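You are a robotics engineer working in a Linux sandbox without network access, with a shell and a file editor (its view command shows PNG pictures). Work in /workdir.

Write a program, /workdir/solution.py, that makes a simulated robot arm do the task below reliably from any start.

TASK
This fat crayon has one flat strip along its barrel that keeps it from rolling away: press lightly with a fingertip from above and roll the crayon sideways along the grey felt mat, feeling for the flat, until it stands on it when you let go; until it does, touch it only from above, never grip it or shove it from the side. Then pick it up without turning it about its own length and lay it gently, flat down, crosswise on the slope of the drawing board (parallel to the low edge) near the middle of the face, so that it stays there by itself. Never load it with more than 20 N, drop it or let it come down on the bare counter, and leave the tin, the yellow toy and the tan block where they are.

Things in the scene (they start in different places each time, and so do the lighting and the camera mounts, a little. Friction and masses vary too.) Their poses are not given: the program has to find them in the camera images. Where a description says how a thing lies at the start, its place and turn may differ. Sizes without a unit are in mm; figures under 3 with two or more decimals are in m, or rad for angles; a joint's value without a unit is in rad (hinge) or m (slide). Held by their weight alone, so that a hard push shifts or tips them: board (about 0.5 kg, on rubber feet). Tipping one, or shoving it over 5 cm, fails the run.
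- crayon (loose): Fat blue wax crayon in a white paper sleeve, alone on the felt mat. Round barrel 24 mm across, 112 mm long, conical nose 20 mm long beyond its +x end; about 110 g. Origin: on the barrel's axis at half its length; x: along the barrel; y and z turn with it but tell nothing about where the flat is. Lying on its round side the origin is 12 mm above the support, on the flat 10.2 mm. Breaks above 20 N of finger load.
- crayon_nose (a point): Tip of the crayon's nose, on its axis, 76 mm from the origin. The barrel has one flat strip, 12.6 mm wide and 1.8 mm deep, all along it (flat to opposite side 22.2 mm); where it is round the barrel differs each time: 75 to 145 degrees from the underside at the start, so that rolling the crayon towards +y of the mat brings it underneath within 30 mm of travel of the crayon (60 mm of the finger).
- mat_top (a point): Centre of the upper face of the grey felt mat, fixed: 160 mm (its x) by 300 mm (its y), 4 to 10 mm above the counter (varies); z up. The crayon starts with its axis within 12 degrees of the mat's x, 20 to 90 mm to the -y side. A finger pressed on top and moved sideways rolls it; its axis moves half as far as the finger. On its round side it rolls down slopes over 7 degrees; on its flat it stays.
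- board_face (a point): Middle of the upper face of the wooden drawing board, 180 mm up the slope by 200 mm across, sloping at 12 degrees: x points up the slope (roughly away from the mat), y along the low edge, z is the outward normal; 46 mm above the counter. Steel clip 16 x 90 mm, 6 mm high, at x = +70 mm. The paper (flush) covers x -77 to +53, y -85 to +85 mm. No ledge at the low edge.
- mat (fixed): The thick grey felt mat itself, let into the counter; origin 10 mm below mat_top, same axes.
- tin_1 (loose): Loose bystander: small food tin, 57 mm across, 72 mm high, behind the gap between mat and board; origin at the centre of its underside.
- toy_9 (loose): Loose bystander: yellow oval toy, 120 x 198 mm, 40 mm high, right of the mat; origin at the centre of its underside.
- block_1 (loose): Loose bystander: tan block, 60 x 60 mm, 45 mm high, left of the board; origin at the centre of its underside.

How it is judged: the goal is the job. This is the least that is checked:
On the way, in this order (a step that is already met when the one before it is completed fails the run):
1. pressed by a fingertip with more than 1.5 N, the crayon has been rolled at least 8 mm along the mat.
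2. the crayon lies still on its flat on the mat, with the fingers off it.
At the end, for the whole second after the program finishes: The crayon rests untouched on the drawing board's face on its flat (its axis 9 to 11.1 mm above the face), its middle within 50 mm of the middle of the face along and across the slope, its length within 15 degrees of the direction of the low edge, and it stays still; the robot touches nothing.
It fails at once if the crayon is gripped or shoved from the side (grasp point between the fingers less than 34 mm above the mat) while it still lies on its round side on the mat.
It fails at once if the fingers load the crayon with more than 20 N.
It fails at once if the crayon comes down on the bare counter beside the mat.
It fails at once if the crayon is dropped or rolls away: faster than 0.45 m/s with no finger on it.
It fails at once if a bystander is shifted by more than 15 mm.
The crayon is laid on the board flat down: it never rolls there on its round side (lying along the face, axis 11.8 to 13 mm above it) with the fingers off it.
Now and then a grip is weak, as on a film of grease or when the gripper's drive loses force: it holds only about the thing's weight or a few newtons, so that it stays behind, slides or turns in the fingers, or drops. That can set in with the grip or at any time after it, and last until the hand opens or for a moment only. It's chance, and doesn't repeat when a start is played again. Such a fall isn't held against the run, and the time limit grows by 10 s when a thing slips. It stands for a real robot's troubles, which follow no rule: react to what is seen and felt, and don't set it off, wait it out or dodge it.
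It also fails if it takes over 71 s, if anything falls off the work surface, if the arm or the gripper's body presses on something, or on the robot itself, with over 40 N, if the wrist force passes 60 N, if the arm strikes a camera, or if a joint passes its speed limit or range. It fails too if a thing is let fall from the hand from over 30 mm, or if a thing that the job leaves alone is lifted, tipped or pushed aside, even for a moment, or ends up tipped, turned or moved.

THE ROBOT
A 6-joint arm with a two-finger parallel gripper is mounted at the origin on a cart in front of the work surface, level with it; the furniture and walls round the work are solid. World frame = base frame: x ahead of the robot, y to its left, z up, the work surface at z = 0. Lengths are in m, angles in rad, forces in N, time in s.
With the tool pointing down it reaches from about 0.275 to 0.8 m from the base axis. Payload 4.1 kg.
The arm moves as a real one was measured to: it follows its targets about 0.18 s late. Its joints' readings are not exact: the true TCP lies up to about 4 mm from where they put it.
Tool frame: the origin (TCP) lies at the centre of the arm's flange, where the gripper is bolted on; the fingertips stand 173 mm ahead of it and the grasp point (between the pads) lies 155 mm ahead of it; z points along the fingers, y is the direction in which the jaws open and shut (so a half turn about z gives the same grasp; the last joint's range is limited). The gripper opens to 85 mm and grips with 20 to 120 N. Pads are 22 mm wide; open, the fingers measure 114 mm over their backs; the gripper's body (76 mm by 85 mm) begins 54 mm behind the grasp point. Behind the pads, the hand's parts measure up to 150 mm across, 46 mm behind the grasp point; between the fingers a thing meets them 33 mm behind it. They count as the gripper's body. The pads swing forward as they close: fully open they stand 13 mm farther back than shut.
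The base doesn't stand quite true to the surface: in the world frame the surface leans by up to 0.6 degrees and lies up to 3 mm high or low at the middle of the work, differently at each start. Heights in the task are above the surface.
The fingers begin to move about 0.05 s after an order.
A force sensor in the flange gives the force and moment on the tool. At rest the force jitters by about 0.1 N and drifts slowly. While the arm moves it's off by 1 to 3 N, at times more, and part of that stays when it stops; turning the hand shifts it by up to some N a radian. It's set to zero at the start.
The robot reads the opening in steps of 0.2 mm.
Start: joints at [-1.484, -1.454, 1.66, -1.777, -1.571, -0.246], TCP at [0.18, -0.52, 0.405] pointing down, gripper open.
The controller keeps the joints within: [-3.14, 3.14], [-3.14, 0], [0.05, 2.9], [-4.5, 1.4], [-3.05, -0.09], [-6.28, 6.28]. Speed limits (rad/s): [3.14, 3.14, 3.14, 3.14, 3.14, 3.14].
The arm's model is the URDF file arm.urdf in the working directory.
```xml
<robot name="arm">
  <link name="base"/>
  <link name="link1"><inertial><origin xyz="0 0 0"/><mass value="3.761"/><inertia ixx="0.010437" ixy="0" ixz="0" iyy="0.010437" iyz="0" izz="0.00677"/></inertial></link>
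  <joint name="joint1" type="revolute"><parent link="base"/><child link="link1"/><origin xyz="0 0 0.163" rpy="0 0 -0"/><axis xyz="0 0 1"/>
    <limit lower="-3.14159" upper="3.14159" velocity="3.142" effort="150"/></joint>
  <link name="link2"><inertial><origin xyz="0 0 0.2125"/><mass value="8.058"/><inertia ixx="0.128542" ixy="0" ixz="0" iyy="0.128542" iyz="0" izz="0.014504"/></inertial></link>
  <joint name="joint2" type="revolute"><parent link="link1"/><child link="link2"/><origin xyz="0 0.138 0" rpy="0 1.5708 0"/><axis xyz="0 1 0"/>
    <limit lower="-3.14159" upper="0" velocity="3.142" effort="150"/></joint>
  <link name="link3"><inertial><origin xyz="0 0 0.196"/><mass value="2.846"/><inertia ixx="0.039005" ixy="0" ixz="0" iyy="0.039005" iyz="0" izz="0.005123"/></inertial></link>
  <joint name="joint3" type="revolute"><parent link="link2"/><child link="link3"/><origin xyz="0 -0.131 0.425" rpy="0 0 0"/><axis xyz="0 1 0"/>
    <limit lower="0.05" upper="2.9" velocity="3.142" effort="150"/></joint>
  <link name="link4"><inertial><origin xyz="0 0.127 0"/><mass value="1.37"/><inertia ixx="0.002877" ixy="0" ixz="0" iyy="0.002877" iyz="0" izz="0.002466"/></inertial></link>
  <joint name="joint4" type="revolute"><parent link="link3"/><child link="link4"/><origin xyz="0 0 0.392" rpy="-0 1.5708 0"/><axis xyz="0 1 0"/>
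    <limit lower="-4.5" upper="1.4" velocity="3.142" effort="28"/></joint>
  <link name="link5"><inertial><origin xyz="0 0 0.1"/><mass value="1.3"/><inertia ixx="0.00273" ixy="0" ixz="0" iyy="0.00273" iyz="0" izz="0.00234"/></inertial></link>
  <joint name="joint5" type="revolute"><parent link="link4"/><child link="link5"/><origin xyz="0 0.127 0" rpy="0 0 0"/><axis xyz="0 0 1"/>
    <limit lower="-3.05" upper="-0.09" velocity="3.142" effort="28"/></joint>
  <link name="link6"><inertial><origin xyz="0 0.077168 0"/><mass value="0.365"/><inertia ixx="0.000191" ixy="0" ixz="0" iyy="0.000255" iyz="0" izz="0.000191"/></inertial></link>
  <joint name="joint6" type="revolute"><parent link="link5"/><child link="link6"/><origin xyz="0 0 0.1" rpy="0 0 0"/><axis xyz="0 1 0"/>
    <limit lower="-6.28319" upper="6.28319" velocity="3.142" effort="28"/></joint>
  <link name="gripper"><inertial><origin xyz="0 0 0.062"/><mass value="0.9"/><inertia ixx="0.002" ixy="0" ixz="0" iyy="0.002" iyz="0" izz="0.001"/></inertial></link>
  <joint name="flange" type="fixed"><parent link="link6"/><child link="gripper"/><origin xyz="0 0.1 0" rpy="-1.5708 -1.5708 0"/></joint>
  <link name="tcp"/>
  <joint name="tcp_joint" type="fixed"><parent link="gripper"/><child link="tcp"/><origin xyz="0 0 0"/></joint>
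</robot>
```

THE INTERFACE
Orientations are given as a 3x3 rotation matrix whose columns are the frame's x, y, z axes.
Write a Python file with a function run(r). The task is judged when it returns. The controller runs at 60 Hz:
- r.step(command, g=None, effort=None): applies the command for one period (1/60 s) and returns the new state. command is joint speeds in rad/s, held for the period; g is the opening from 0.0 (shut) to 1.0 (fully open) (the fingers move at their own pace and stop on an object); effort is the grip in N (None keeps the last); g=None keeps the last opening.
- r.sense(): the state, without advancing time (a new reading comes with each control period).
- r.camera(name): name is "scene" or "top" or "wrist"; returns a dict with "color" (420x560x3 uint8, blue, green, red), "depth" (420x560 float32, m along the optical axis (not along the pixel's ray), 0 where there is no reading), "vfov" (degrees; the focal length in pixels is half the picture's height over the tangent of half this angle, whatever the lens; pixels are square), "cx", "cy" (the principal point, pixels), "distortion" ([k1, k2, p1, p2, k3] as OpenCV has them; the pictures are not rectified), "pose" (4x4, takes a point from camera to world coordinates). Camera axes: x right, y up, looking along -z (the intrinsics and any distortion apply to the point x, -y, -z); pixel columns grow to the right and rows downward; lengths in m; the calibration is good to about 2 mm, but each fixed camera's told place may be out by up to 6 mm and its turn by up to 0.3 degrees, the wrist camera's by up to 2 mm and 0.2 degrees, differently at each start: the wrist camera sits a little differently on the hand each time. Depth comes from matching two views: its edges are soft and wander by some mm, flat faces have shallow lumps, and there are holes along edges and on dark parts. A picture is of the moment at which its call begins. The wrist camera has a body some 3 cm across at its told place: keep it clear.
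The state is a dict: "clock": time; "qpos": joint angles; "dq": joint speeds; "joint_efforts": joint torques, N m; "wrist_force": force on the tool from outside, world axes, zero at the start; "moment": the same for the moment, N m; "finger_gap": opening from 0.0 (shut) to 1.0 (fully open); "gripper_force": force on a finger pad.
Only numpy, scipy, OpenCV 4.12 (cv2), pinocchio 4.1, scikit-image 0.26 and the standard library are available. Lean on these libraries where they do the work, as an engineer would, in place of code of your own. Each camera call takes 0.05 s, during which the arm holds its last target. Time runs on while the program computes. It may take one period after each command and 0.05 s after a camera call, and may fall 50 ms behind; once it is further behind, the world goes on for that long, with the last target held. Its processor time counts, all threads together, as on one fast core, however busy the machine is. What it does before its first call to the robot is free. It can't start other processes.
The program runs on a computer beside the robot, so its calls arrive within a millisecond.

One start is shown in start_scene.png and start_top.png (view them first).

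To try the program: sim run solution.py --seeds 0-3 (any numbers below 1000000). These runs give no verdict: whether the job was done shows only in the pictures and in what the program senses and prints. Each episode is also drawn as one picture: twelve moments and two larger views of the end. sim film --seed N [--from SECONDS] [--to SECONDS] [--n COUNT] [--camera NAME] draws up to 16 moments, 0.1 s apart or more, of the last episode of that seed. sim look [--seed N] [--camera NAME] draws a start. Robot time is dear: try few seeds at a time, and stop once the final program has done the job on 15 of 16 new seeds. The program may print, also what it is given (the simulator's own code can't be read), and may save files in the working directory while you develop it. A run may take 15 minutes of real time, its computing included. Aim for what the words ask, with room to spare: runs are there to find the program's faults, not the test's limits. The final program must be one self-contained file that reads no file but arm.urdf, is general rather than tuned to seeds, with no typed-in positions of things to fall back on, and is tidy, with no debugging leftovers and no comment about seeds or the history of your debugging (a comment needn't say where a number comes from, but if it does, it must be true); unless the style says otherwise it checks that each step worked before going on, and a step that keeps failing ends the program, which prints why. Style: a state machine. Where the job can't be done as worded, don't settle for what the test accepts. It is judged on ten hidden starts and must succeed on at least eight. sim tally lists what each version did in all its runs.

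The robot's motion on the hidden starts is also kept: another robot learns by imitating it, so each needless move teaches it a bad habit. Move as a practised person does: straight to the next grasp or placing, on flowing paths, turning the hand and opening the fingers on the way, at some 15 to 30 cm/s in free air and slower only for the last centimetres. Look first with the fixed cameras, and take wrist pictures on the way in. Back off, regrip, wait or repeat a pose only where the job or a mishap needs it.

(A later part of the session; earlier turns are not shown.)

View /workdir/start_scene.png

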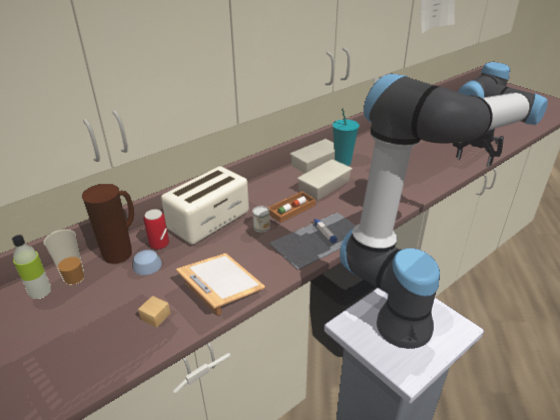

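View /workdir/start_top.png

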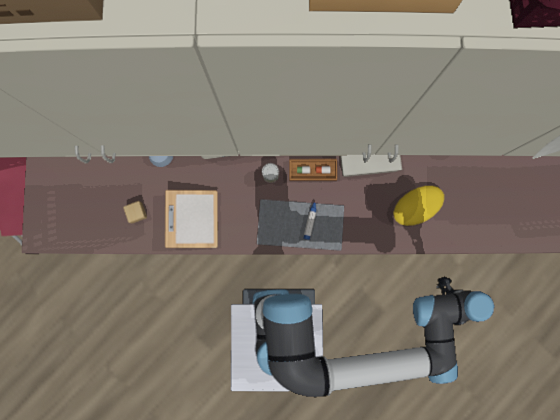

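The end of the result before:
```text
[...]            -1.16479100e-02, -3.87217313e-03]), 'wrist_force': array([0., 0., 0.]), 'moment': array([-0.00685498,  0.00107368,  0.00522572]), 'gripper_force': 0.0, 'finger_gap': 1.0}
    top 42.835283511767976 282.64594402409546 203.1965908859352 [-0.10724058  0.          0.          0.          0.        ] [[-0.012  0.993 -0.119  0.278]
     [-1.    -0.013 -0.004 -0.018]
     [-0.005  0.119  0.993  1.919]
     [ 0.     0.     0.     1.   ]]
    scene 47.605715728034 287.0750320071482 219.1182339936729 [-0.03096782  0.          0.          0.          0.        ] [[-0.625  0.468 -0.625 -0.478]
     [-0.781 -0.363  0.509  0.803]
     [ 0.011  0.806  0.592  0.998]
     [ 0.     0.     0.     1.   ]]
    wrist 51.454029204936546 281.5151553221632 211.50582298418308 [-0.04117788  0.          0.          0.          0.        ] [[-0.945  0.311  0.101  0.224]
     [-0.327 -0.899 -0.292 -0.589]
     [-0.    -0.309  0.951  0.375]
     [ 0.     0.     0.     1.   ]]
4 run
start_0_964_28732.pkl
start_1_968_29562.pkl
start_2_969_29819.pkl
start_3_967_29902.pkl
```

```bash
cd /workdir; cat > lib.py <<'E'
import pickle,glob,numpy as np,cv2
def cloud(c):
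    h,w=c['depth'].shape
    f=h/2/np.tan(np.radians(c['vfov'])/2)
    K=np.array([[f,0,c['cx']],[0,f,c['cy']],[0,0,1]])
    uv=np.stack(np.meshgrid(np.arange(w),np.arange(h)),-1).reshape(-1,1,2).astype(np.float32)
    n=cv2.undistortPoints(uv,K,np.array(c['distortion'],float)).reshape(h,w,2)
    d=c['depth']
    p=np.stack([n[...,0]*d,-n[...,1]*d,-d],-1)
    T=np.array(c['pose'])
    return p@T[:3,:3].T+T[:3,3]
E
cat > v.py <<'E'
from lib import *
rows=[]
for f in sorted(glob.glob('d/start*')):
    o=pickle.load(open(f,'rb'));c=o['top'];P=cloud(c)
    z=np.clip((P[...,2]+.02)/.1,0,1); z[c['depth']==0]=0
    im=cv2.applyColorMap((z*255).astype(np.uint8),cv2.COLORMAP_TURBO)
    sl=np.s_[145:265,110:380]
    rows.append(cv2.resize(np.hstack([c['color'][sl],im[sl]]),None,fx=3,fy=3,interpolation=cv2.INTER_NEAREST))
cv2.imwrite('pics/a.png',np.vstack(rows))
# side view of scene
o=pickle.load(open(sorted(glob.glob('d/start*'))[0],'rb'))
img=np.full((900,1800,3),255,np.uint8)
for n in('top','scene'):
    P=cloud(o[n]);m=o[n]['depth']>0;p=P[m];col=o[n]['color'][m]
    k=(abs(p[:,1])<.6)&(p[:,2]>-.1)&(p[:,2]<1.1)&(p[:,0]>-.2)&(p[:,0]<1)
    img[(899-(p[k,2]+.1)*740).astype(int),((p[k,0]+.2)*740).astype(int)]=col[k]//2
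    k=(abs(p[:,1])<.6)&(p[:,2]>-.1)&(p[:,2]<.35)&(p[:,0]>-.2)&(p[:,0]<1)
    img[(899-(p[k,0]+.2)*740).astype(int),900+((.6-p[k,1])*740).astype(int)]=col[k]
cv2.imwrite('pics/b.png',img)
E
python3 v.py
```

View /workdir/pics/a.png

View /workdir/pics/b.png

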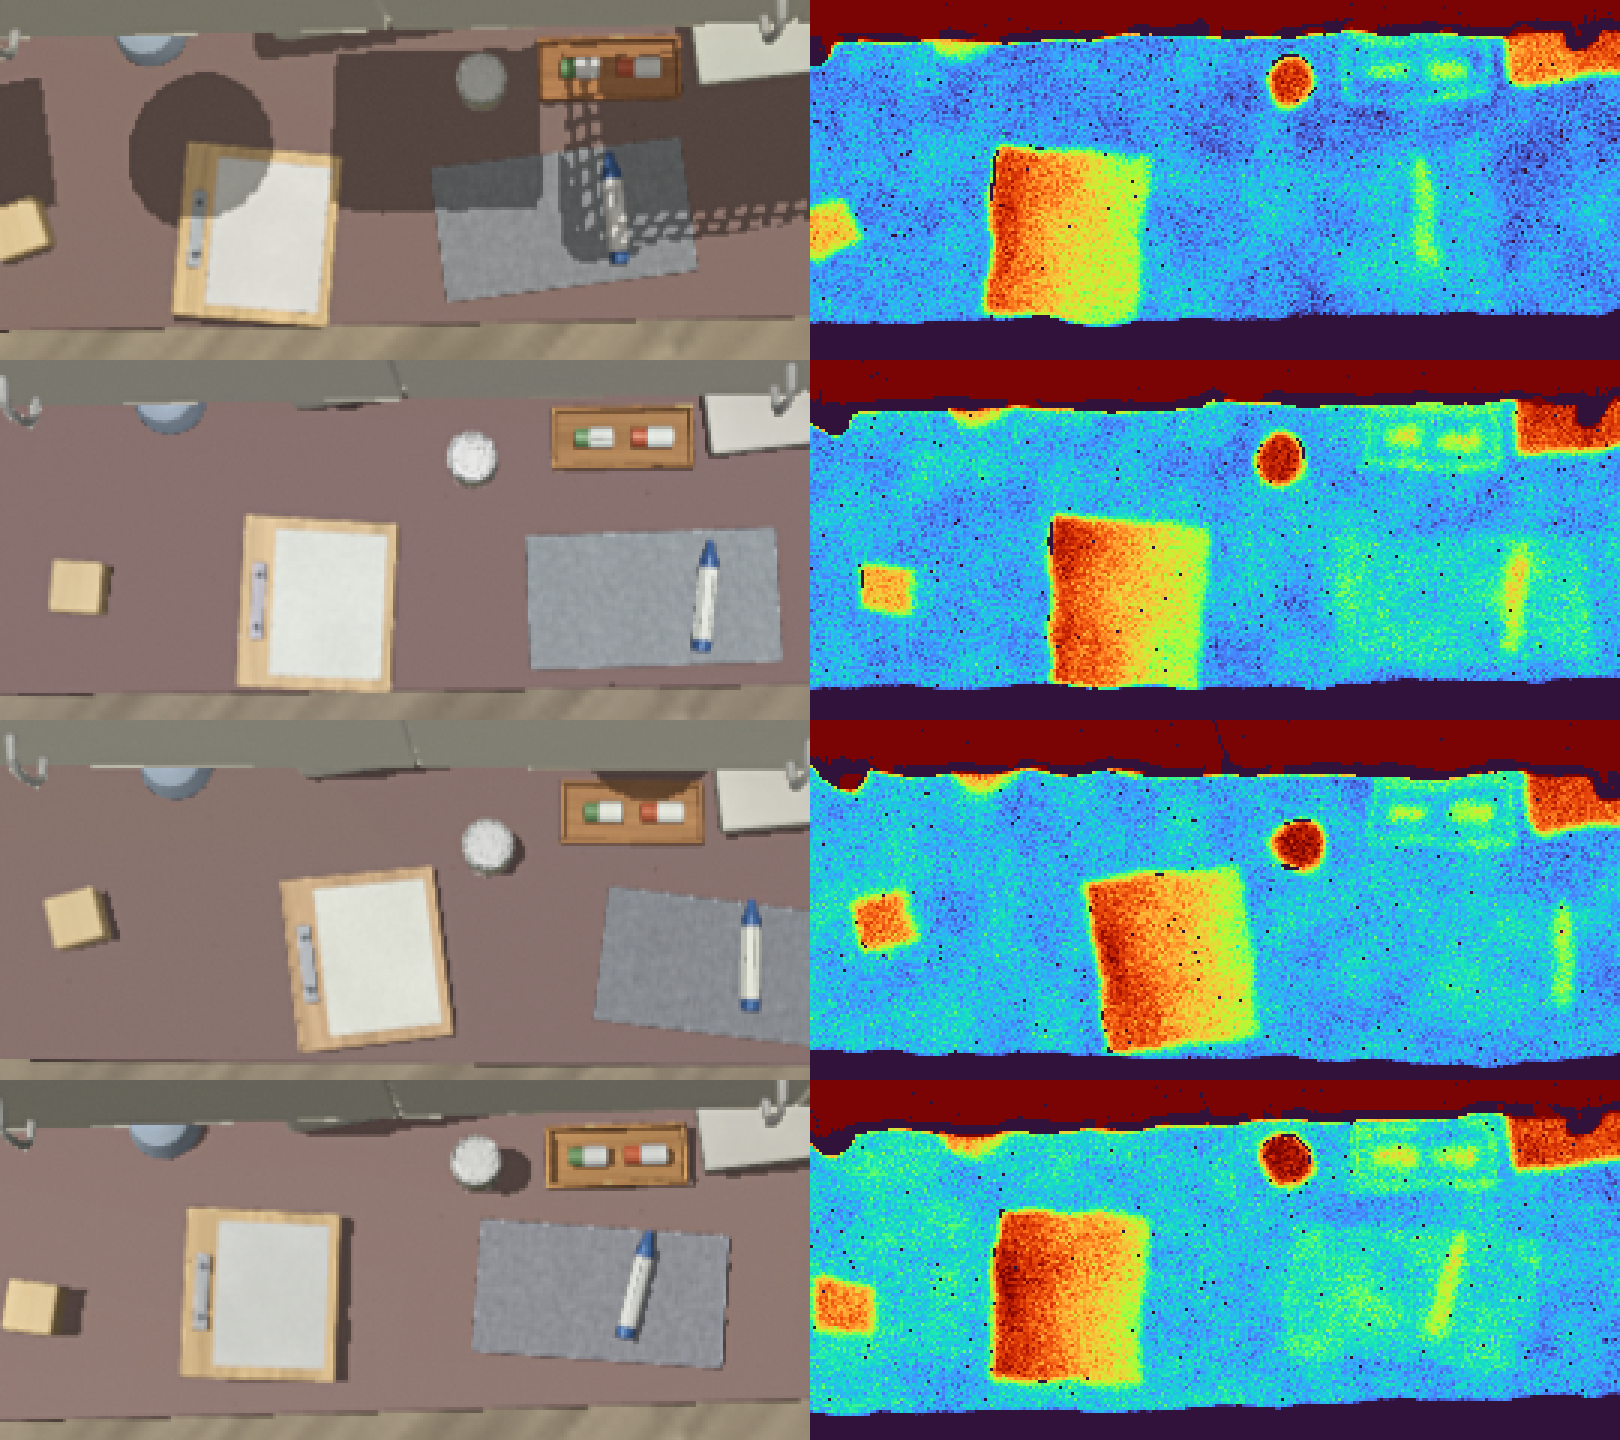

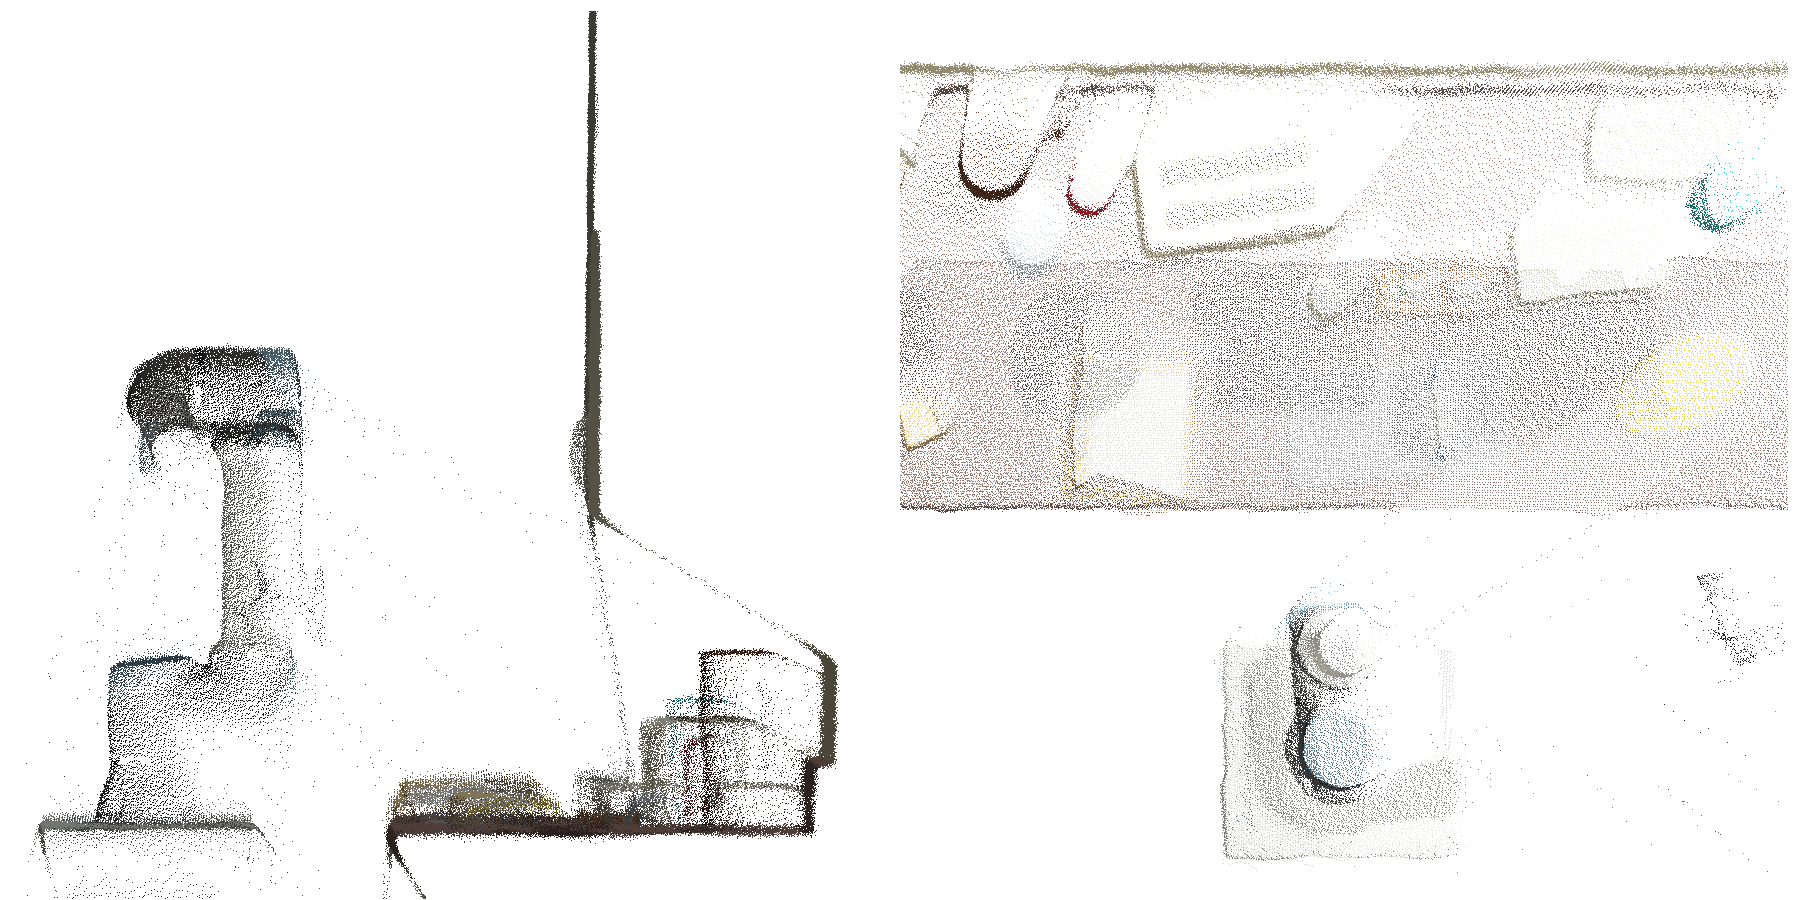

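```bash
cd /workdir; cat > v2.py <<'E'
from lib import *
import pinocchio as pin
np.set_printoptions(precision=4,suppress=True)
m=pin.buildModelFromUrdf('arm.urdf');d=m.createData();fid=m.getFrameId('tcp')
rows=[]
for f in sorted(glob.glob('d/start*')):
    o=pickle.load(open(f,'rb'));c=o['top'];P=cloud(c)
    pin.framesForwardKinematics(m,d,o['s']['qpos']);T=d.oMf[fid].homogeneous
    print(T,np.linalg.inv(T)@o['wrist']['pose'])
    col=c['color'].astype(float)+1
    br=np.log(col[...,0]/col[...,2]); gr=np.log(col[...,1]/col[...,2])
    sl=np.s_[145:265,110:380]
    cm=lambda a,lo,hi:cv2.applyColorMap((np.clip((a-lo)/(hi-lo),0,1)*255).astype(np.uint8),cv2.COLORMAP_TURBO)
    rows.append(cv2.resize(np.hstack([cm(br,-.6,1)[sl],cm(gr,-.4,.4)[sl]]),None,fx=3,fy=3,interpolation=cv2.INTER_NEAREST))
cv2.imwrite('pics/a.png',np.vstack(rows))
E
python3 v2.py | head -9
```

View /workdir/pics/a.png

```text
[[ 0.3267 -0.9451 -0.      0.1797]
 [-0.9451 -0.3267  0.     -0.5198]
 [-0.      0.     -1.      0.4047]
 [ 0.      0.      0.      1.    ]] [[-0.      0.9511  0.3088  0.0801]
 [ 1.     -0.0001  0.0003 -0.0192]
 [ 0.0004  0.3088 -0.9511  0.0299]
 [ 0.      0.      0.      1.    ]]
[[ 0.3267 -0.9451 -0.      0.1797]
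 [-0.9451 -0.3267  0.     -0.5198]
```

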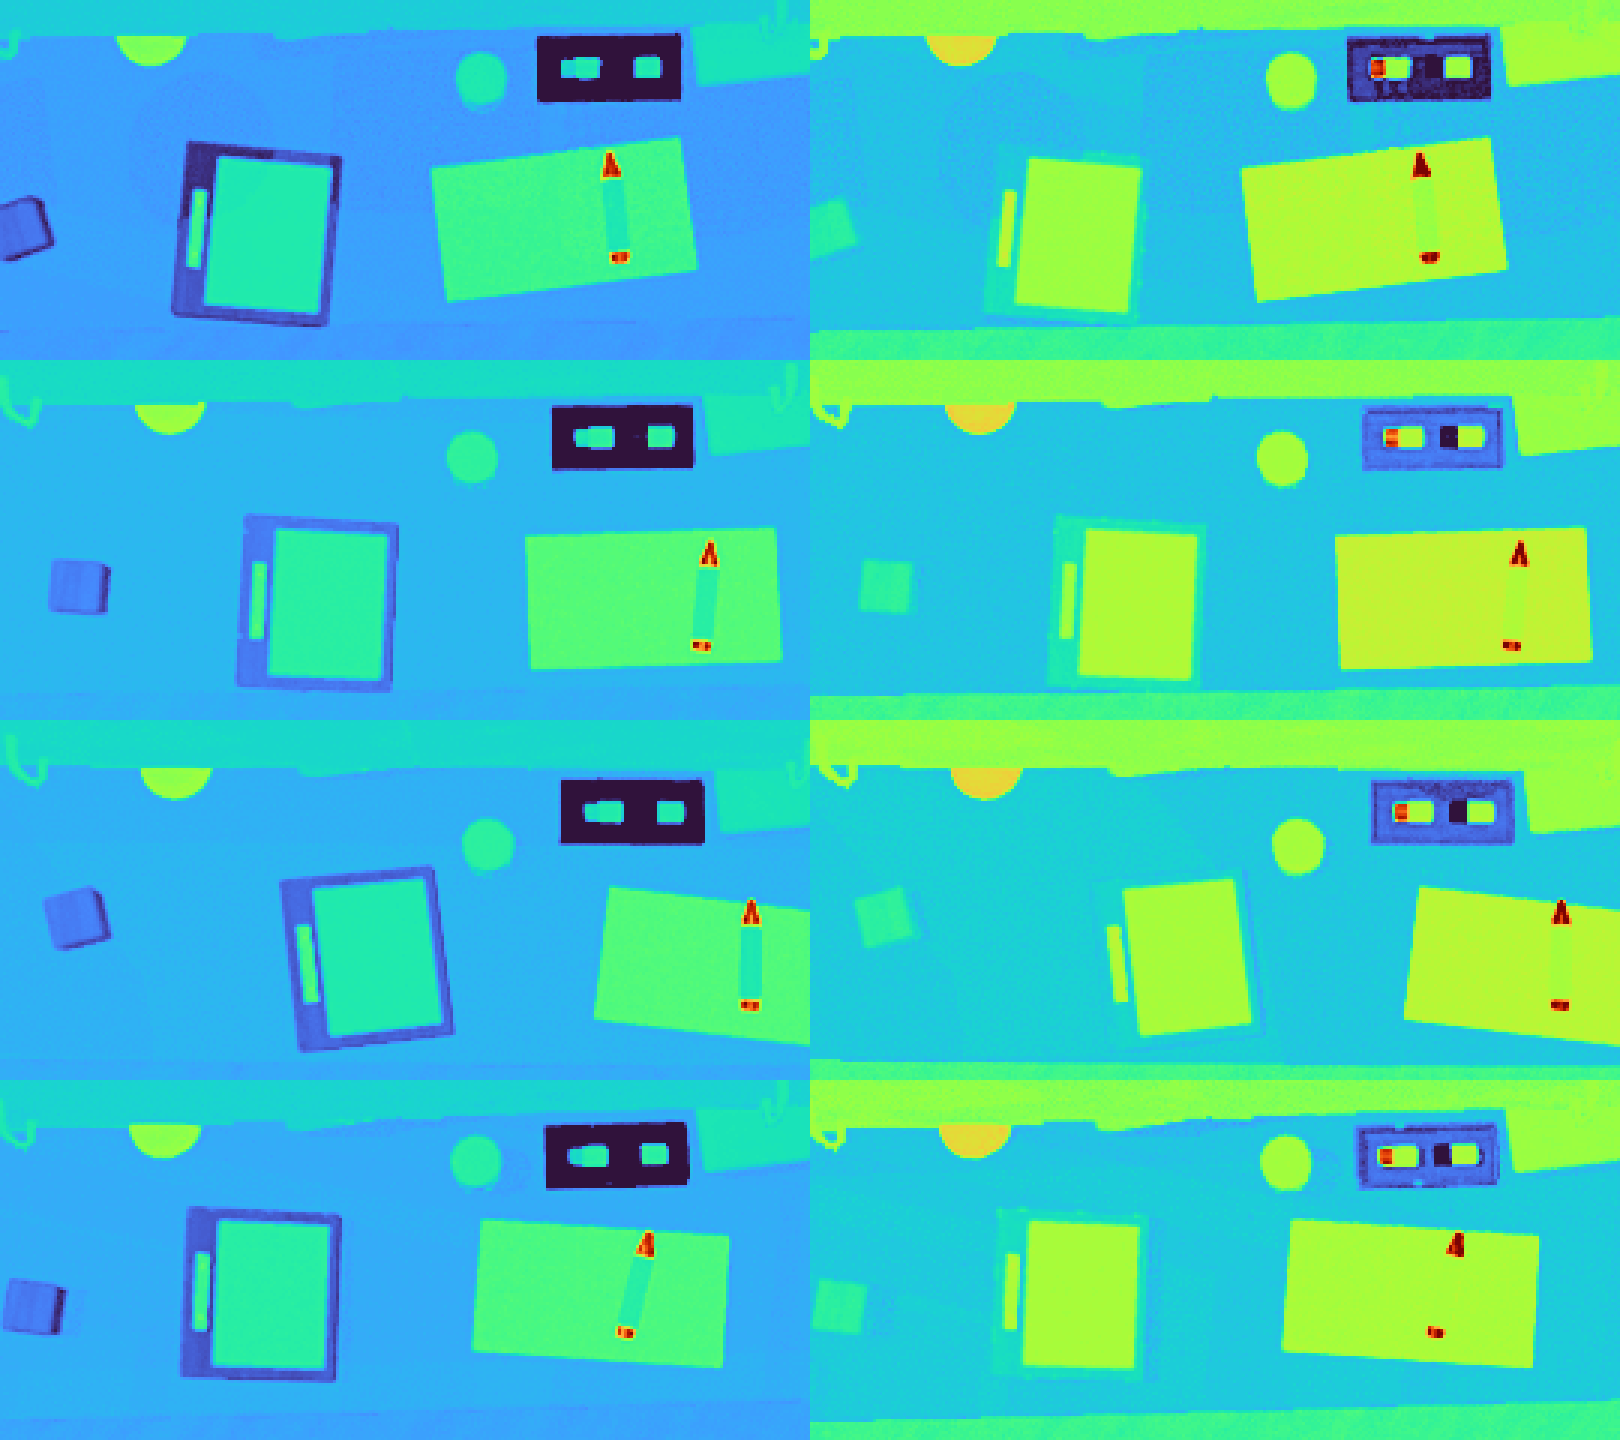

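```bash
cd /workdir; cat > core.py <<'E'
import numpy as np, cv2, pinocchio as pin, pickle, os, time
from scipy.spatial.transform import Rotation as Rot
DT=1/60
class View:
    rays={}
    def __init__(s,name,c):
        h,w=c['depth'].shape
        if name not in View.rays:
            f=h/2/np.tan(np.radians(c['vfov'])/2)
            K=np.array([[f,0,c['cx']],[0,f,c['cy']],[0,0,1]])
            uv=np.stack(np.meshgrid(np.arange(w),np.arange(h)),-1).reshape(-1,1,2).astype(np.float32)
            n=cv2.undistortPoints(uv,K,np.array(c['distortion'],float)).reshape(h,w,2)
            View.rays[name]=np.dstack([n[...,0],-n[...,1],-np.ones((h,w),np.float32)])
        T=np.array(c['pose'],np.float32)
        s.eye=T[:3,3]; s.dirs=cv2.transform(View.rays[name],T[:3,:3]); s.depth=c['depth']
        s.P=s.dirs*s.depth[...,None]+s.eye
        col=c['color'].astype(np.float32)+2
        s.col=col
        s.blue=np.log(col[...,0]/col[...,2])
    def on_plane(s,m,z):
        d=s.dirs[m]; return s.eye+d*((z-s.eye[2])/d[:,2])[:,None]
def coarse_crayon(v):
    m=(v.blue>0.55)&(v.P[...,2]<0.06)&(v.P[...,2]>-0.02)&(v.depth>0)
    n,l,st,_=cv2.connectedComponentsWithStats(m.astype(np.uint8))
    b=[(st[i,4],v.on_plane(l==i,0.02).mean(0)) for i in range(1,n) if st[i,4]>5]
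    for a1,p1 in b:
        for a2,p2 in b:
            if a1>a2 and .09<np.linalg.norm(p1-p2)<.13:
                u=(p1-p2)/np.linalg.norm(p1-p2); return p2+u*.051,u
class Arm:
    def __init__(s,r):
        s.r=r; s.m=pin.buildModelFromUrdf('arm.urdf'); s.d=s.m.createData(); s.f=s.m.getFrameId('tcp')
        s.s=r.sense(); s.q=np.array(s.s['qpos']); s.p,s.R=s.fk(s.q); s.log=[]; s.g=1.0; s.eff=20; s.tag=''
    def fk(s,q):
        pin.framesForwardKinematics(s.m,s.d,q); T=s.d.oMf[s.f]
        return T.translation+T.rotation[:,2]*.173,T.rotation.copy()
    def step(s,p=None,R=None):
        p=s.p if p is None else p; R=s.R if R is None else R
        q=s.q.copy()
        for _ in range(2):
            J=pin.computeFrameJacobian(s.m,s.d,q,s.f,pin.LOCAL_WORLD_ALIGNED); pin.framesForwardKinematics(s.m,s.d,q); T=s.d.oMf[s.f]
            q+=np.linalg.solve(J,np.r_[p-R[:,2]*.173-T.translation,pin.log3(R@T.rotation.T)])
        v=np.clip((q-s.q)/DT,-2.5,2.5); s.q=s.q+v*DT; s.p=np.array(p);s.R=R
        s.s=s.r.step(v,g=s.g,effort=s.eff); s.tip,s.Rm=s.fk(np.array(s.s['qpos'])); s.F=np.array(s.s['wrist_force'])
        s.log.append(dict(s.s,p=s.p.copy(),tip=s.tip,g=s.g,tag=s.tag))
    def move(s,p,R,T):
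        p0,R0=s.p.copy(),s.R.copy(); w=pin.log3(R@R0.T); n=int(T*60)
        for i in range(1,n+1):
            t=i/n; a=t*t*(3-2*t); s.step(p0+(p-p0)*a,pin.exp3(w*a)@R0)
    def wait(s,T):
        for _ in range(int(T*60)): s.step()
def down(yaw):
    c,s=np.cos(yaw),np.sin(yaw); return np.array([[c,s,0],[s,-c,0],[0,0,-1.]])
E
cat > e1_main.py <<'E'
def run(r):
    a=Arm(r); out={'im':[]}
    top=r.camera('top'); out['top']=top
    c,u=coarse_crayon(View('top',top)); yaw=np.arctan2(u[1],u[0]); print(c,yaw)
    side=np.array([-u[1],u[0],0])
    a.g=0.14
    R=down(yaw-np.radians(45))
    a.move(c+[0,0,.12],R,2.2); out['im'].append(r.camera('wrist')); a.wait(.5); out['im'].append(r.camera('wrist'))
    w=View('wrist',out['im'][-1]); 
    a.move(c+[0,0,.06],R,.6); a.wait(.5); out['im'].append(r.camera('wrist'))
    a.move(c+[0,0,.03],R,.6); a.wait(.5); out['im'].append(r.camera('wrist'))
    F0=a.F.copy(); a.tag='touch'
    for i in range(600):
        a.step(a.p-[0,0,.004*DT])
        if a.F[2]-F0[2]>1.5: break
    a.tag='hold';a.wait(.8); out['im'].append(r.camera('wrist'))
    for k in range(3):
        if a.F[2]-F0[2]<9: a.step(a.p-[0,0,.0002]); a.wait(.6)
    a.tag='up'
    for i in range(60): a.step(a.p+[0,0,.003*DT])
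    a.wait(.5)
    out['log']=a.log; out['c']=c
    pickle.dump(out,open('d/e1.pkl','wb'))
E
cat core.py e1_main.py > e1.py; sim run e1.py --seeds 0
cat > p1.py <<'E'
from lib import *
o=pickle.load(open('d/e1.pkl','rb'))
rows=[]
for c in o['im'][1:]:
    P=cloud(c);z=np.clip((P[...,2]+.005)/.045,0,1); z[c['depth']==0]=0
    rows.append(np.hstack([c['color'],cv2.applyColorMap((z*255).astype(np.uint8),cv2.COLORMAP_TURBO)]))
cv2.imwrite('pics/a.png',np.vstack(rows))
np.set_printoptions(precision=2,suppress=True)
L=o['log']
i0=[i for i,l in enumerate(L) if l['tag']=='hold'][0]
for i,l in enumerate(L):
    if (i<i0-20 and i%12==0) or (i>=i0-20 and i%3==0): print(f"{l['clock']:.2f}",l['tag'],l['p']*1000,l['tip']*1000,l['wrist_force'],round(l['finger_gap']*85,1),round(l['gripper_force'],2))
E
python3 p1.py
```

View /workdir/pics/a.png

```text
seed 0: ran (15.23 s)
  peaks (forces smoothed over 0.04 s; joint_speed as a share of its limit): {'wrist_N': 11.12, 'joint_speed': 0.15}
  printed:
    [ 0.4480662  -0.2694365   0.01999998] -0.025530752
seed 0 drawn, picture: /workdir/pics/film_5_0.png
1 run
0.07  [ 179.73 -519.76  231.68] [ 179.68 -519.8   231.71] [ 0.    0.18 -0.17] 85.0 0.0
0.27  [ 186.98 -512.99  229.21] [ 180.9  -518.67  231.27] [-0.43 -0.67 -0.14] 63.5 0.0
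0.47  [ 204.92 -496.26  223.08] [ 190.13 -510.15  228.12] [-0.98 -0.3  -0.08] 33.4 0.0
0.67  [ 231.12 -471.81  214.12] [ 209.17 -492.58  221.67] [-1.27  0.24  0.45] 11.9 0.0
0.87  [ 263.17 -441.91  203.17] [ 236.13 -467.7   212.53] [-1.65 -0.63 -0.63] 11.9 0.0
1.07  [ 298.65 -408.82  191.05] [ 268.59 -437.65  201.49] [-2.01  1.17  0.08] 11.9 0.0
1.27  [ 335.14 -374.78  178.58] [ 304.1  -404.68  189.38] [-2.63  0.41 -0.29] 11.9 0.0
1.47  [ 370.22 -342.06  166.6 ] [ 340.21 -371.02  177.03] [-2.78  0.19 -0.26] 11.9 0.0
1.67  [ 401.47 -312.91  155.92] [ 374.54 -338.94  165.32] [-2.82 -0.24  0.04] 11.9 0.0
1.87  [ 426.46 -289.59  147.38] [ 404.64 -310.58  154.96] [-3.31  0.12 -0.15] 11.9 0.0
2.07  [ 442.79 -274.36  141.8 ] [ 428.19 -288.32  146.86] [-3.92 -0.47 -0.65] 11.9 0.0
2.32  [ 448.07 -269.44  140.  ] [ 444.75 -272.57  141.14] [-4.31  0.63  0.27] 11.9 0.0
2.52  [ 448.07 -269.44  140.  ] [ 447.66 -269.81  140.13] [-4.59 -0.25 -0.25] 11.9 0.0
2.72  [ 448.07 -269.44  140.  ] [ 448.02 -269.48  140.02] [-4.53  0.13 -0.22] 11.9 0.0
2.97  [ 448.07 -269.44  134.08] [ 448.09 -269.47  139.79] [-4.57 -0.02  0.69] 11.9 0.0
3.17  [ 448.07 -269.44  107.5 ] [ 448.24 -269.61  128.83] [-4.95  0.05 -0.  ] 11.9 0.0
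3.37  [ 448.07 -269.44   83.15] [ 448.23 -269.6   103.49] [-4.72 -1.04 -0.07] 11.9 0.0
3.57  [ 448.07 -269.44   80.  ] [ 448.01 -269.4    84.46] [-4.57 -0.61 -0.38] 11.9 0.0
3.77  [ 448.07 -269.44   80.  ] [ 448.05 -269.42   80.5 ] [-4.54 -0.07 -0.12] 11.9 0.0
4.02  [ 448.07 -269.44   79.93] [ 448.07 -269.45   80.04] [-4.92  0.05 -0.08] 11.9 0.0
4.22  [ 448.07 -269.44   71.09] [ 448.13 -269.49   78.41] [-4.02 -0.1   0.83] 11.9 0.0
4.42  [ 448.07 -269.44   56.69] [ 448.13 -269.5    68.43] [-4.9   0.43  0.28] 11.9 0.0
4.62  [ 448.07 -269.44   50.  ] [ 448.07 -269.44   55.88] [-4.87 -0.4  -0.33] 11.9 0.0
4.82  [ 448.07 -269.44   50.  ] [ 448.03 -269.41   50.75] [-4.53 -0.02 -0.23] 11.9 0.0
5.02  [ 448.07 -269.44   50.  ] [ 448.07 -269.43   50.09] [-4.75 -0.13  0.06] 11.9 0.0
5.27 touch [ 448.07 -269.44   49.53] [ 448.07 -269.44   49.96] [-4.4  -0.22  0.12] 11.9 0.0
5.47 touch [ 448.07 -269.44   48.73] [ 448.08 -269.44   49.41] [-4.66  0.02  0.11] 11.9 0.0
5.67 touch [ 448.07 -269.44   47.93] [ 448.07 -269.44   48.63] [-4.44 -0.11  0.4 ] 11.9 0.0
5.87 touch [ 448.07 -269.44   47.13] [ 448.07 -269.44   47.83] [-4.44 -0.03  0.24] 11.9 0.0
6.07 touch [ 448.07 -269.44   46.33] [ 448.07 -269.44   47.03] [-4.41  0.14  0.34] 11.9 0.0
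6.27 touch [ 448.07 -269.44   45.53] [ 448.07 -269.44   46.23] [-4.5  -0.38 -0.1 ] 11.9 0.0
6.47 touch [ 448.07 -269.44   44.73] [ 448.07 -269.44   45.43] [-4.68  0.03  0.29] 11.9 0.0
6.67 touch [ 448.07 -269.44   43.93] [ 448.07 -269.44   44.64] [-4.42 -0.1   0.03] 11.9 0.0
6.87 touch [ 448.07 -269.44   43.13] [ 448.07 -269.44   43.83] [-4.71  0.22  0.01] 11.9 0.0
7.07 touch [ 448.07 -269.44   42.33] [ 448.07 -269.43   43.03] [-4.71  0.04  0.15] 11.9 0.0
7.27 touch [ 448.07 -269.44   41.53] [ 448.07 -269.44   42.24] [-4.95  0.3  -0.05] 11.9 0.0
7.47 touch [ 448.07 -269.44   40.73] [ 448.07 -269.44   41.43] [-4.42 -0.3   0.02] 11.9 0.0
7.67 touch [ 448.07 -269.44   39.93] [ 448.07 -269.44   40.64] [-4.27  0.22 -0.43] 11.9 0.0
7.87 touch [ 448.07 -269.44   39.13] [ 448.07 -269.45   39.84] [-4.23  0.07  0.12] 11.9 0.0
8.07 touch [ 448.07 -269.44   38.33] [ 448.07 -269.44   39.04] [-4.4   0.18  0.2 ] 11.9 0.0
8.27 touch [ 448.07 -269.44   37.53] [ 448.08 -269.44   38.23] [-4.48  0.29  0.23] 11.9 0.0
8.47 touch [ 448.07 -269.44   36.73] [ 448.07 -269.44   37.43] [-4.75 -0.08  0.46] 11.9 0.0
8.67 touch [ 448.07 -269.44   35.93] [ 448.07 -269.44   36.63] [-4.63 -0.35  0.04] 11.9 0.0
8.87 touch [ 448.07 -269.44   35.13] [ 448.07 -269.43   35.83] [-4.62  0.05 -0.02] 11.9 0.0
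9.07 touch [ 448.07 -269.44   34.33] [ 448.07 -269.44   35.03] [-4.77 -0.37 -0.01] 11.9 0.0
9.27 touch [ 448.07 -269.44   33.53] [ 448.07 -269.44   34.23] [-4.28 -0.07  0.47] 11.9 0.0
9.47 touch [ 448.07 -269.44   32.73] [ 448.07 -269.44   33.43] [-4.47 -0.34  0.21] 11.9 0.0
9.67 touch [ 448.07 -269.44   31.93] [ 448.07 -269.44   32.63] [-4.94 -0.51  0.2 ] 11.9 0.0
9.87 touch [ 448.07 -269.44   31.13] [ 448.07 -269.44   31.83] [-4.62 -0.33 -0.08] 11.9 0.0
10.07 touch [ 448.07 -269.44   30.33] [ 448.07 -269.44   31.03] [-4.6  -0.39  0.37] 11.9 0.0
10.12 touch [ 448.07 -269.44   30.13] [ 448.07 -269.44   30.83] [-4.12 -0.28  0.31] 11.9 0.0
10.17 touch [ 448.07 -269.44   29.93] [ 448.08 -269.44   30.63] [-4.79  0.08  0.38] 11.9 0.0
10.22 touch [ 448.07 -269.44   29.73] [ 448.07 -269.44   30.43] [-4.67 -0.23  0.22] 11.9 0.0
10.27 touch [ 448.07 -269.44   29.53] [ 448.07 -269.44   30.23] [-4.54  0.02 -0.  ] 11.9 0.0
10.32 touch [ 448.07 -269.44   29.33] [ 448.08 -269.44   30.04] [-4.6  -0.45  0.93] 11.9 0.39
10.37 hold [ 448.07 -269.44   29.2 ] [ 448.11 -269.5    29.9 ] [-5.21 -0.18  2.76] 11.9 1.2
10.42 hold [ 448.07 -269.44   29.2 ] [ 448.14 -269.57   29.79] [-5.59 -0.1   4.57] 11.9 2.02
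10.47 hold [ 448.07 -269.44   29.2 ] [ 448.17 -269.63   29.72] [-5.54  0.29  5.67] 11.9 2.62
10.52 hold [ 448.07 -269.44   29.2 ] [ 448.18 -269.68   29.68] [-6.13  0.21  6.06] 11.9 2.98
10.57 hold [ 448.07 -269.44   29.2 ] [ 448.19 -269.71   29.65] [-6.47 -0.16  6.49] 11.9 3.18
10.62 hold [ 448.07 -269.44   29.2 ] [ 448.19 -269.73   29.64] [-6.45  0.13  6.99] 11.9 3.29
10.67 hold [ 448.07 -269.44   29.2 ] [ 448.19 -269.74   29.63] [-6.28  0.19  7.01] 11.9 3.36
10.72 hold [ 448.07 -269.44   29.2 ] [ 448.2  -269.75   29.63] [-6.44  0.1   7.14] 11.9 3.4
10.77 hold [ 448.07 -269.44   29.2 ] [ 448.2  -269.75   29.63] [-6.55  0.27  7.27] 11.9 3.42
10.82 hold [ 448.07 -269.44   29.2 ] [ 448.2  -269.75   29.63] [-6.56  0.18  6.94] 11.9 3.43
10.87 hold [ 448.07 -269.44   29.2 ] [ 448.2  -269.76   29.63] [-6.36  0.14  7.09] 11.9 3.43
10.92 hold [ 448.07 -269.44   29.2 ] [ 448.2  -269.76   29.63] [-6.43  0.1   7.14] 11.9 3.44
10.97 hold [ 448.07 -269.44   29.2 ] [ 448.2  -269.75   29.62] [-6.65  0.18  7.27] 11.9 3.44
11.02 hold [ 448.07 -269.44   29.2 ] [ 448.2  -269.75   29.62] [-6.46  0.04  6.99] 11.9 3.44
11.07 hold [ 448.07 -269.44   29.2 ] [ 448.21 -269.76   29.63] [-6.49  0.31  7.1 ] 11.9 3.44
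11.12 hold [ 448.07 -269.44   29.2 ] [ 448.2  -269.75   29.62] [-6.74  0.03  7.11] 11.9 3.44
11.22 hold [ 448.07 -269.44   29.  ] [ 448.2  -269.75   29.62] [-6.77  0.32  6.66] 11.9 3.44
11.27 hold [ 448.07 -269.44   29.  ] [ 448.21 -269.76   29.62] [-6.57  0.19  7.31] 11.9 3.53
11.32 hold [ 448.07 -269.44   29.  ] [ 448.21 -269.78   29.58] [-7.02 -0.05  7.73] 11.9 3.84
11.37 hold [ 448.07 -269.44   29.  ] [ 448.22 -269.8    29.57] [-7.23  0.17  8.47] 11.9 4.06
11.42 hold [ 448.07 -269.44   29.  ] [ 448.22 -269.82   29.55] [-7.17 -0.23  8.63] 11.9 4.19
11.47 hold [ 448.07 -269.44   29.  ] [ 448.23 -269.82   29.54] [-7.37  0.22  8.58] 11.9 4.27
11.52 hold [ 448.07 -269.44   29.  ] [ 448.23 -269.83   29.54] [-7.18  0.21  8.93] 11.9 4.31
11.57 hold [ 448.07 -269.44   29.  ] [ 448.23 -269.83   29.53] [-7.11  0.26  8.91] 11.9 4.33
11.62 hold [ 448.07 -269.44   29.  ] [ 448.23 -269.84   29.53] [-7.37  0.18  8.68] 11.9 4.34
11.67 hold [ 448.07 -269.44   29.  ] [ 448.23 -269.84   29.53] [-7.39 -0.1   8.99] 11.9 4.35
11.72 hold [ 448.07 -269.44   29.  ] [ 448.23 -269.84   29.53] [-7.39  0.24  8.8 ] 11.9 4.36
11.77 hold [ 448.07 -269.44   29.  ] [ 448.22 -269.84   29.53] [-7.19  0.04  8.78] 11.9 4.36
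11.82 hold [ 448.07 -269.44   29.  ] [ 448.22 -269.84   29.53] [-6.98 -0.    8.56] 11.9 4.36
11.87 hold [ 448.07 -269.44   28.8 ] [ 448.23 -269.84   29.53] [-7.49 -0.06  9.18] 11.9 4.37
11.92 hold [ 448.07 -269.44   28.8 ] [ 448.24 -269.85   29.5 ] [-7.18  0.07  9.6 ] 11.9 4.68
11.97 hold [ 448.07 -269.44   28.8 ] [ 448.24 -269.87   29.48] [-7.59  0.41 10.02] 11.9 4.95
12.02 hold [ 448.07 -269.44   28.8 ] [ 448.25 -269.9    29.47] [-7.47  0.21 10.14] 11.9 5.1
12.07 hold [ 448.07 -269.44   28.8 ] [ 448.25 -269.91   29.46] [-7.36 -0.17 10.56] 11.9 5.2
12.12 hold [ 448.07 -269.44   28.8 ] [ 448.25 -269.91   29.45] [-7.48  0.26 10.48] 11.9 5.25
12.17 hold [ 448.07 -269.44   28.8 ] [ 448.25 -269.92   29.45] [-7.82  0.16 10.68] 11.9 5.27
12.22 hold [ 448.07 -269.44   28.8 ] [ 448.25 -269.93   29.45] [-8.02  0.46 10.66] 11.9 5.29
12.27 hold [ 448.07 -269.44   28.8 ] [ 448.25 -269.92   29.44] [-7.91 -0.33 10.75] 11.9 5.3
12.32 hold [ 448.07 -269.44   28.8 ] [ 448.25 -269.93   29.44] [-7.69  0.17 10.53] 11.9 5.31
12.37 hold [ 448.07 -269.44   28.8 ] [ 448.25 -269.93   29.44] [-7.51  0.13 10.78] 11.9 5.31
12.42 hold [ 448.07 -269.44   28.8 ] [ 448.25 -269.93   29.44] [-7.9   0.16 10.4 ] 11.9 5.31
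12.47 up [ 448.07 -269.44   28.9 ] [ 448.25 -269.93   29.44] [-7.76  0.39 10.83] 11.9 5.31
12.52 up [ 448.07 -269.44   29.05] [ 448.25 -269.93   29.45] [-7.54  0.18 10.24] 11.9 5.22
12.57 up [ 448.07 -269.44   29.2 ] [ 448.25 -269.91   29.48] [-7.5   0.38  9.73] 11.9 4.9
12.62 up [ 448.07 -269.44   29.35] [ 448.24 -269.88   29.52] [-7.08  0.17  9.13] 11.9 4.43
12.67 up [ 448.07 -269.44   29.5 ] [ 448.22 -269.84   29.58] [-7.2  -0.05  7.84] 11.9 3.87
12.72 up [ 448.07 -269.44   29.65] [ 448.21 -269.79   29.64] [-6.58  0.32  6.27] 11.9 3.27
12.77 up [ 448.07 -269.44   29.8 ] [ 448.19 -269.73   29.71] [-6.01  0.02  5.52] 11.9 2.67
12.82 up [ 448.07 -269.44   29.95] [ 448.17 -269.67   29.77] [-5.64  0.13  3.91] 11.9 2.07
12.87 up [ 448.07 -269.44   30.1 ] [ 448.14 -269.62   29.85] [-5.39  0.01  3.18] 11.9 1.5
12.92 up [ 448.07 -269.44   30.25] [ 448.12 -269.57   29.93] [-5.11 -0.08  1.9 ] 11.9 0.97
12.97 up [ 448.07 -269.44   30.4 ] [ 448.1  -269.52   30.01] [-4.7  -0.26  1.37] 11.9 0.5
13.02 up [ 448.07 -269.44   30.55] [ 448.09 -269.48   30.1 ] [-4.13 -0.    0.39] 11.9 0.14
13.07 up [ 448.07 -269.44   30.7 ] [ 448.07 -269.45   30.21] [-4.    0.12  0.13] 11.9 0.0
13.12 up [ 448.07 -269.44   30.85] [ 448.07 -269.44   30.34] [-4.27 -0.02  0.07] 11.9 0.0
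13.17 up [ 448.07 -269.44   31.  ] [ 448.07 -269.44   30.49] [-4.45  0.26  0.32] 11.9 0.0
13.22 up [ 448.07 -269.44   31.15] [ 448.07 -269.45   30.63] [-4.44 -0.1   0.14] 11.9 0.0
13.27 up [ 448.07 -269.44   31.3 ] [ 448.07 -269.44   30.78] [-4.53  0.01 -0.09] 11.9 0.0
13.32 up [ 448.07 -269.44   31.45] [ 448.07 -269.44   30.93] [-4.25 -0.5  -0.04] 11.9 0.0
13.37 up [ 448.07 -269.44   31.6 ] [ 448.07 -269.44   31.08] [-4.68 -0.02  0.08] 11.9 0.0
13.42 up [ 448.07 -269.44   31.75] [ 448.07 -269.44   31.23] [-4.71  0.03  0.  ] 11.9 0.0
13.47 up [ 448.07 -269.44   31.8 ] [ 448.07 -269.44   31.38] [-4.75  0.23 -0.2 ] 11.9 0.0
13.52 up [ 448.07 -269.44   31.8 ] [ 448.07 -269.44   31.52] [-4.73  0.29  0.22] 11.9 0.0
13.57 up [ 448.07 -269.44   31.8 ] [ 448.08 -269.45   31.64] [-5.06  0.07 -0.06] 11.9 0.0
13.62 up [ 448.07 -269.44   31.8 ] [ 448.08 -269.45   31.7 ] [-4.64  0.1   0.02] 11.9 0.0
13.67 up [ 448.07 -269.44   31.8 ] [ 448.07 -269.44   31.74] [-4.47  0.04 -0.12] 11.9 0.0
13.72 up [ 448.07 -269.44   31.8 ] [ 448.07 -269.44   31.77] [-4.82 -0.06 -0.11] 11.9 0.0
13.77 up [ 448.07 -269.44   31.8 ] [ 448.07 -269.44   31.78] [-4.75  0.07  0.18] 11.9 0.0
13.82 up [ 448.07 -269.44   31.8 ] [ 448.07 -269.44   31.79] [-4.35 -0.13 -0.06] 11.9 0.0
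13.87 up [ 448.07 -269.44   31.8 ] [ 448.07 -269.45   31.8 ] [-4.71 -0.12  0.1 ] 11.9 0.0
13.92 up [ 448.07 -269.44   31.8 ] [ 448.07 -269.44   31.8 ] [-4.86 -0.02 -0.14] 11.9 0.0
```

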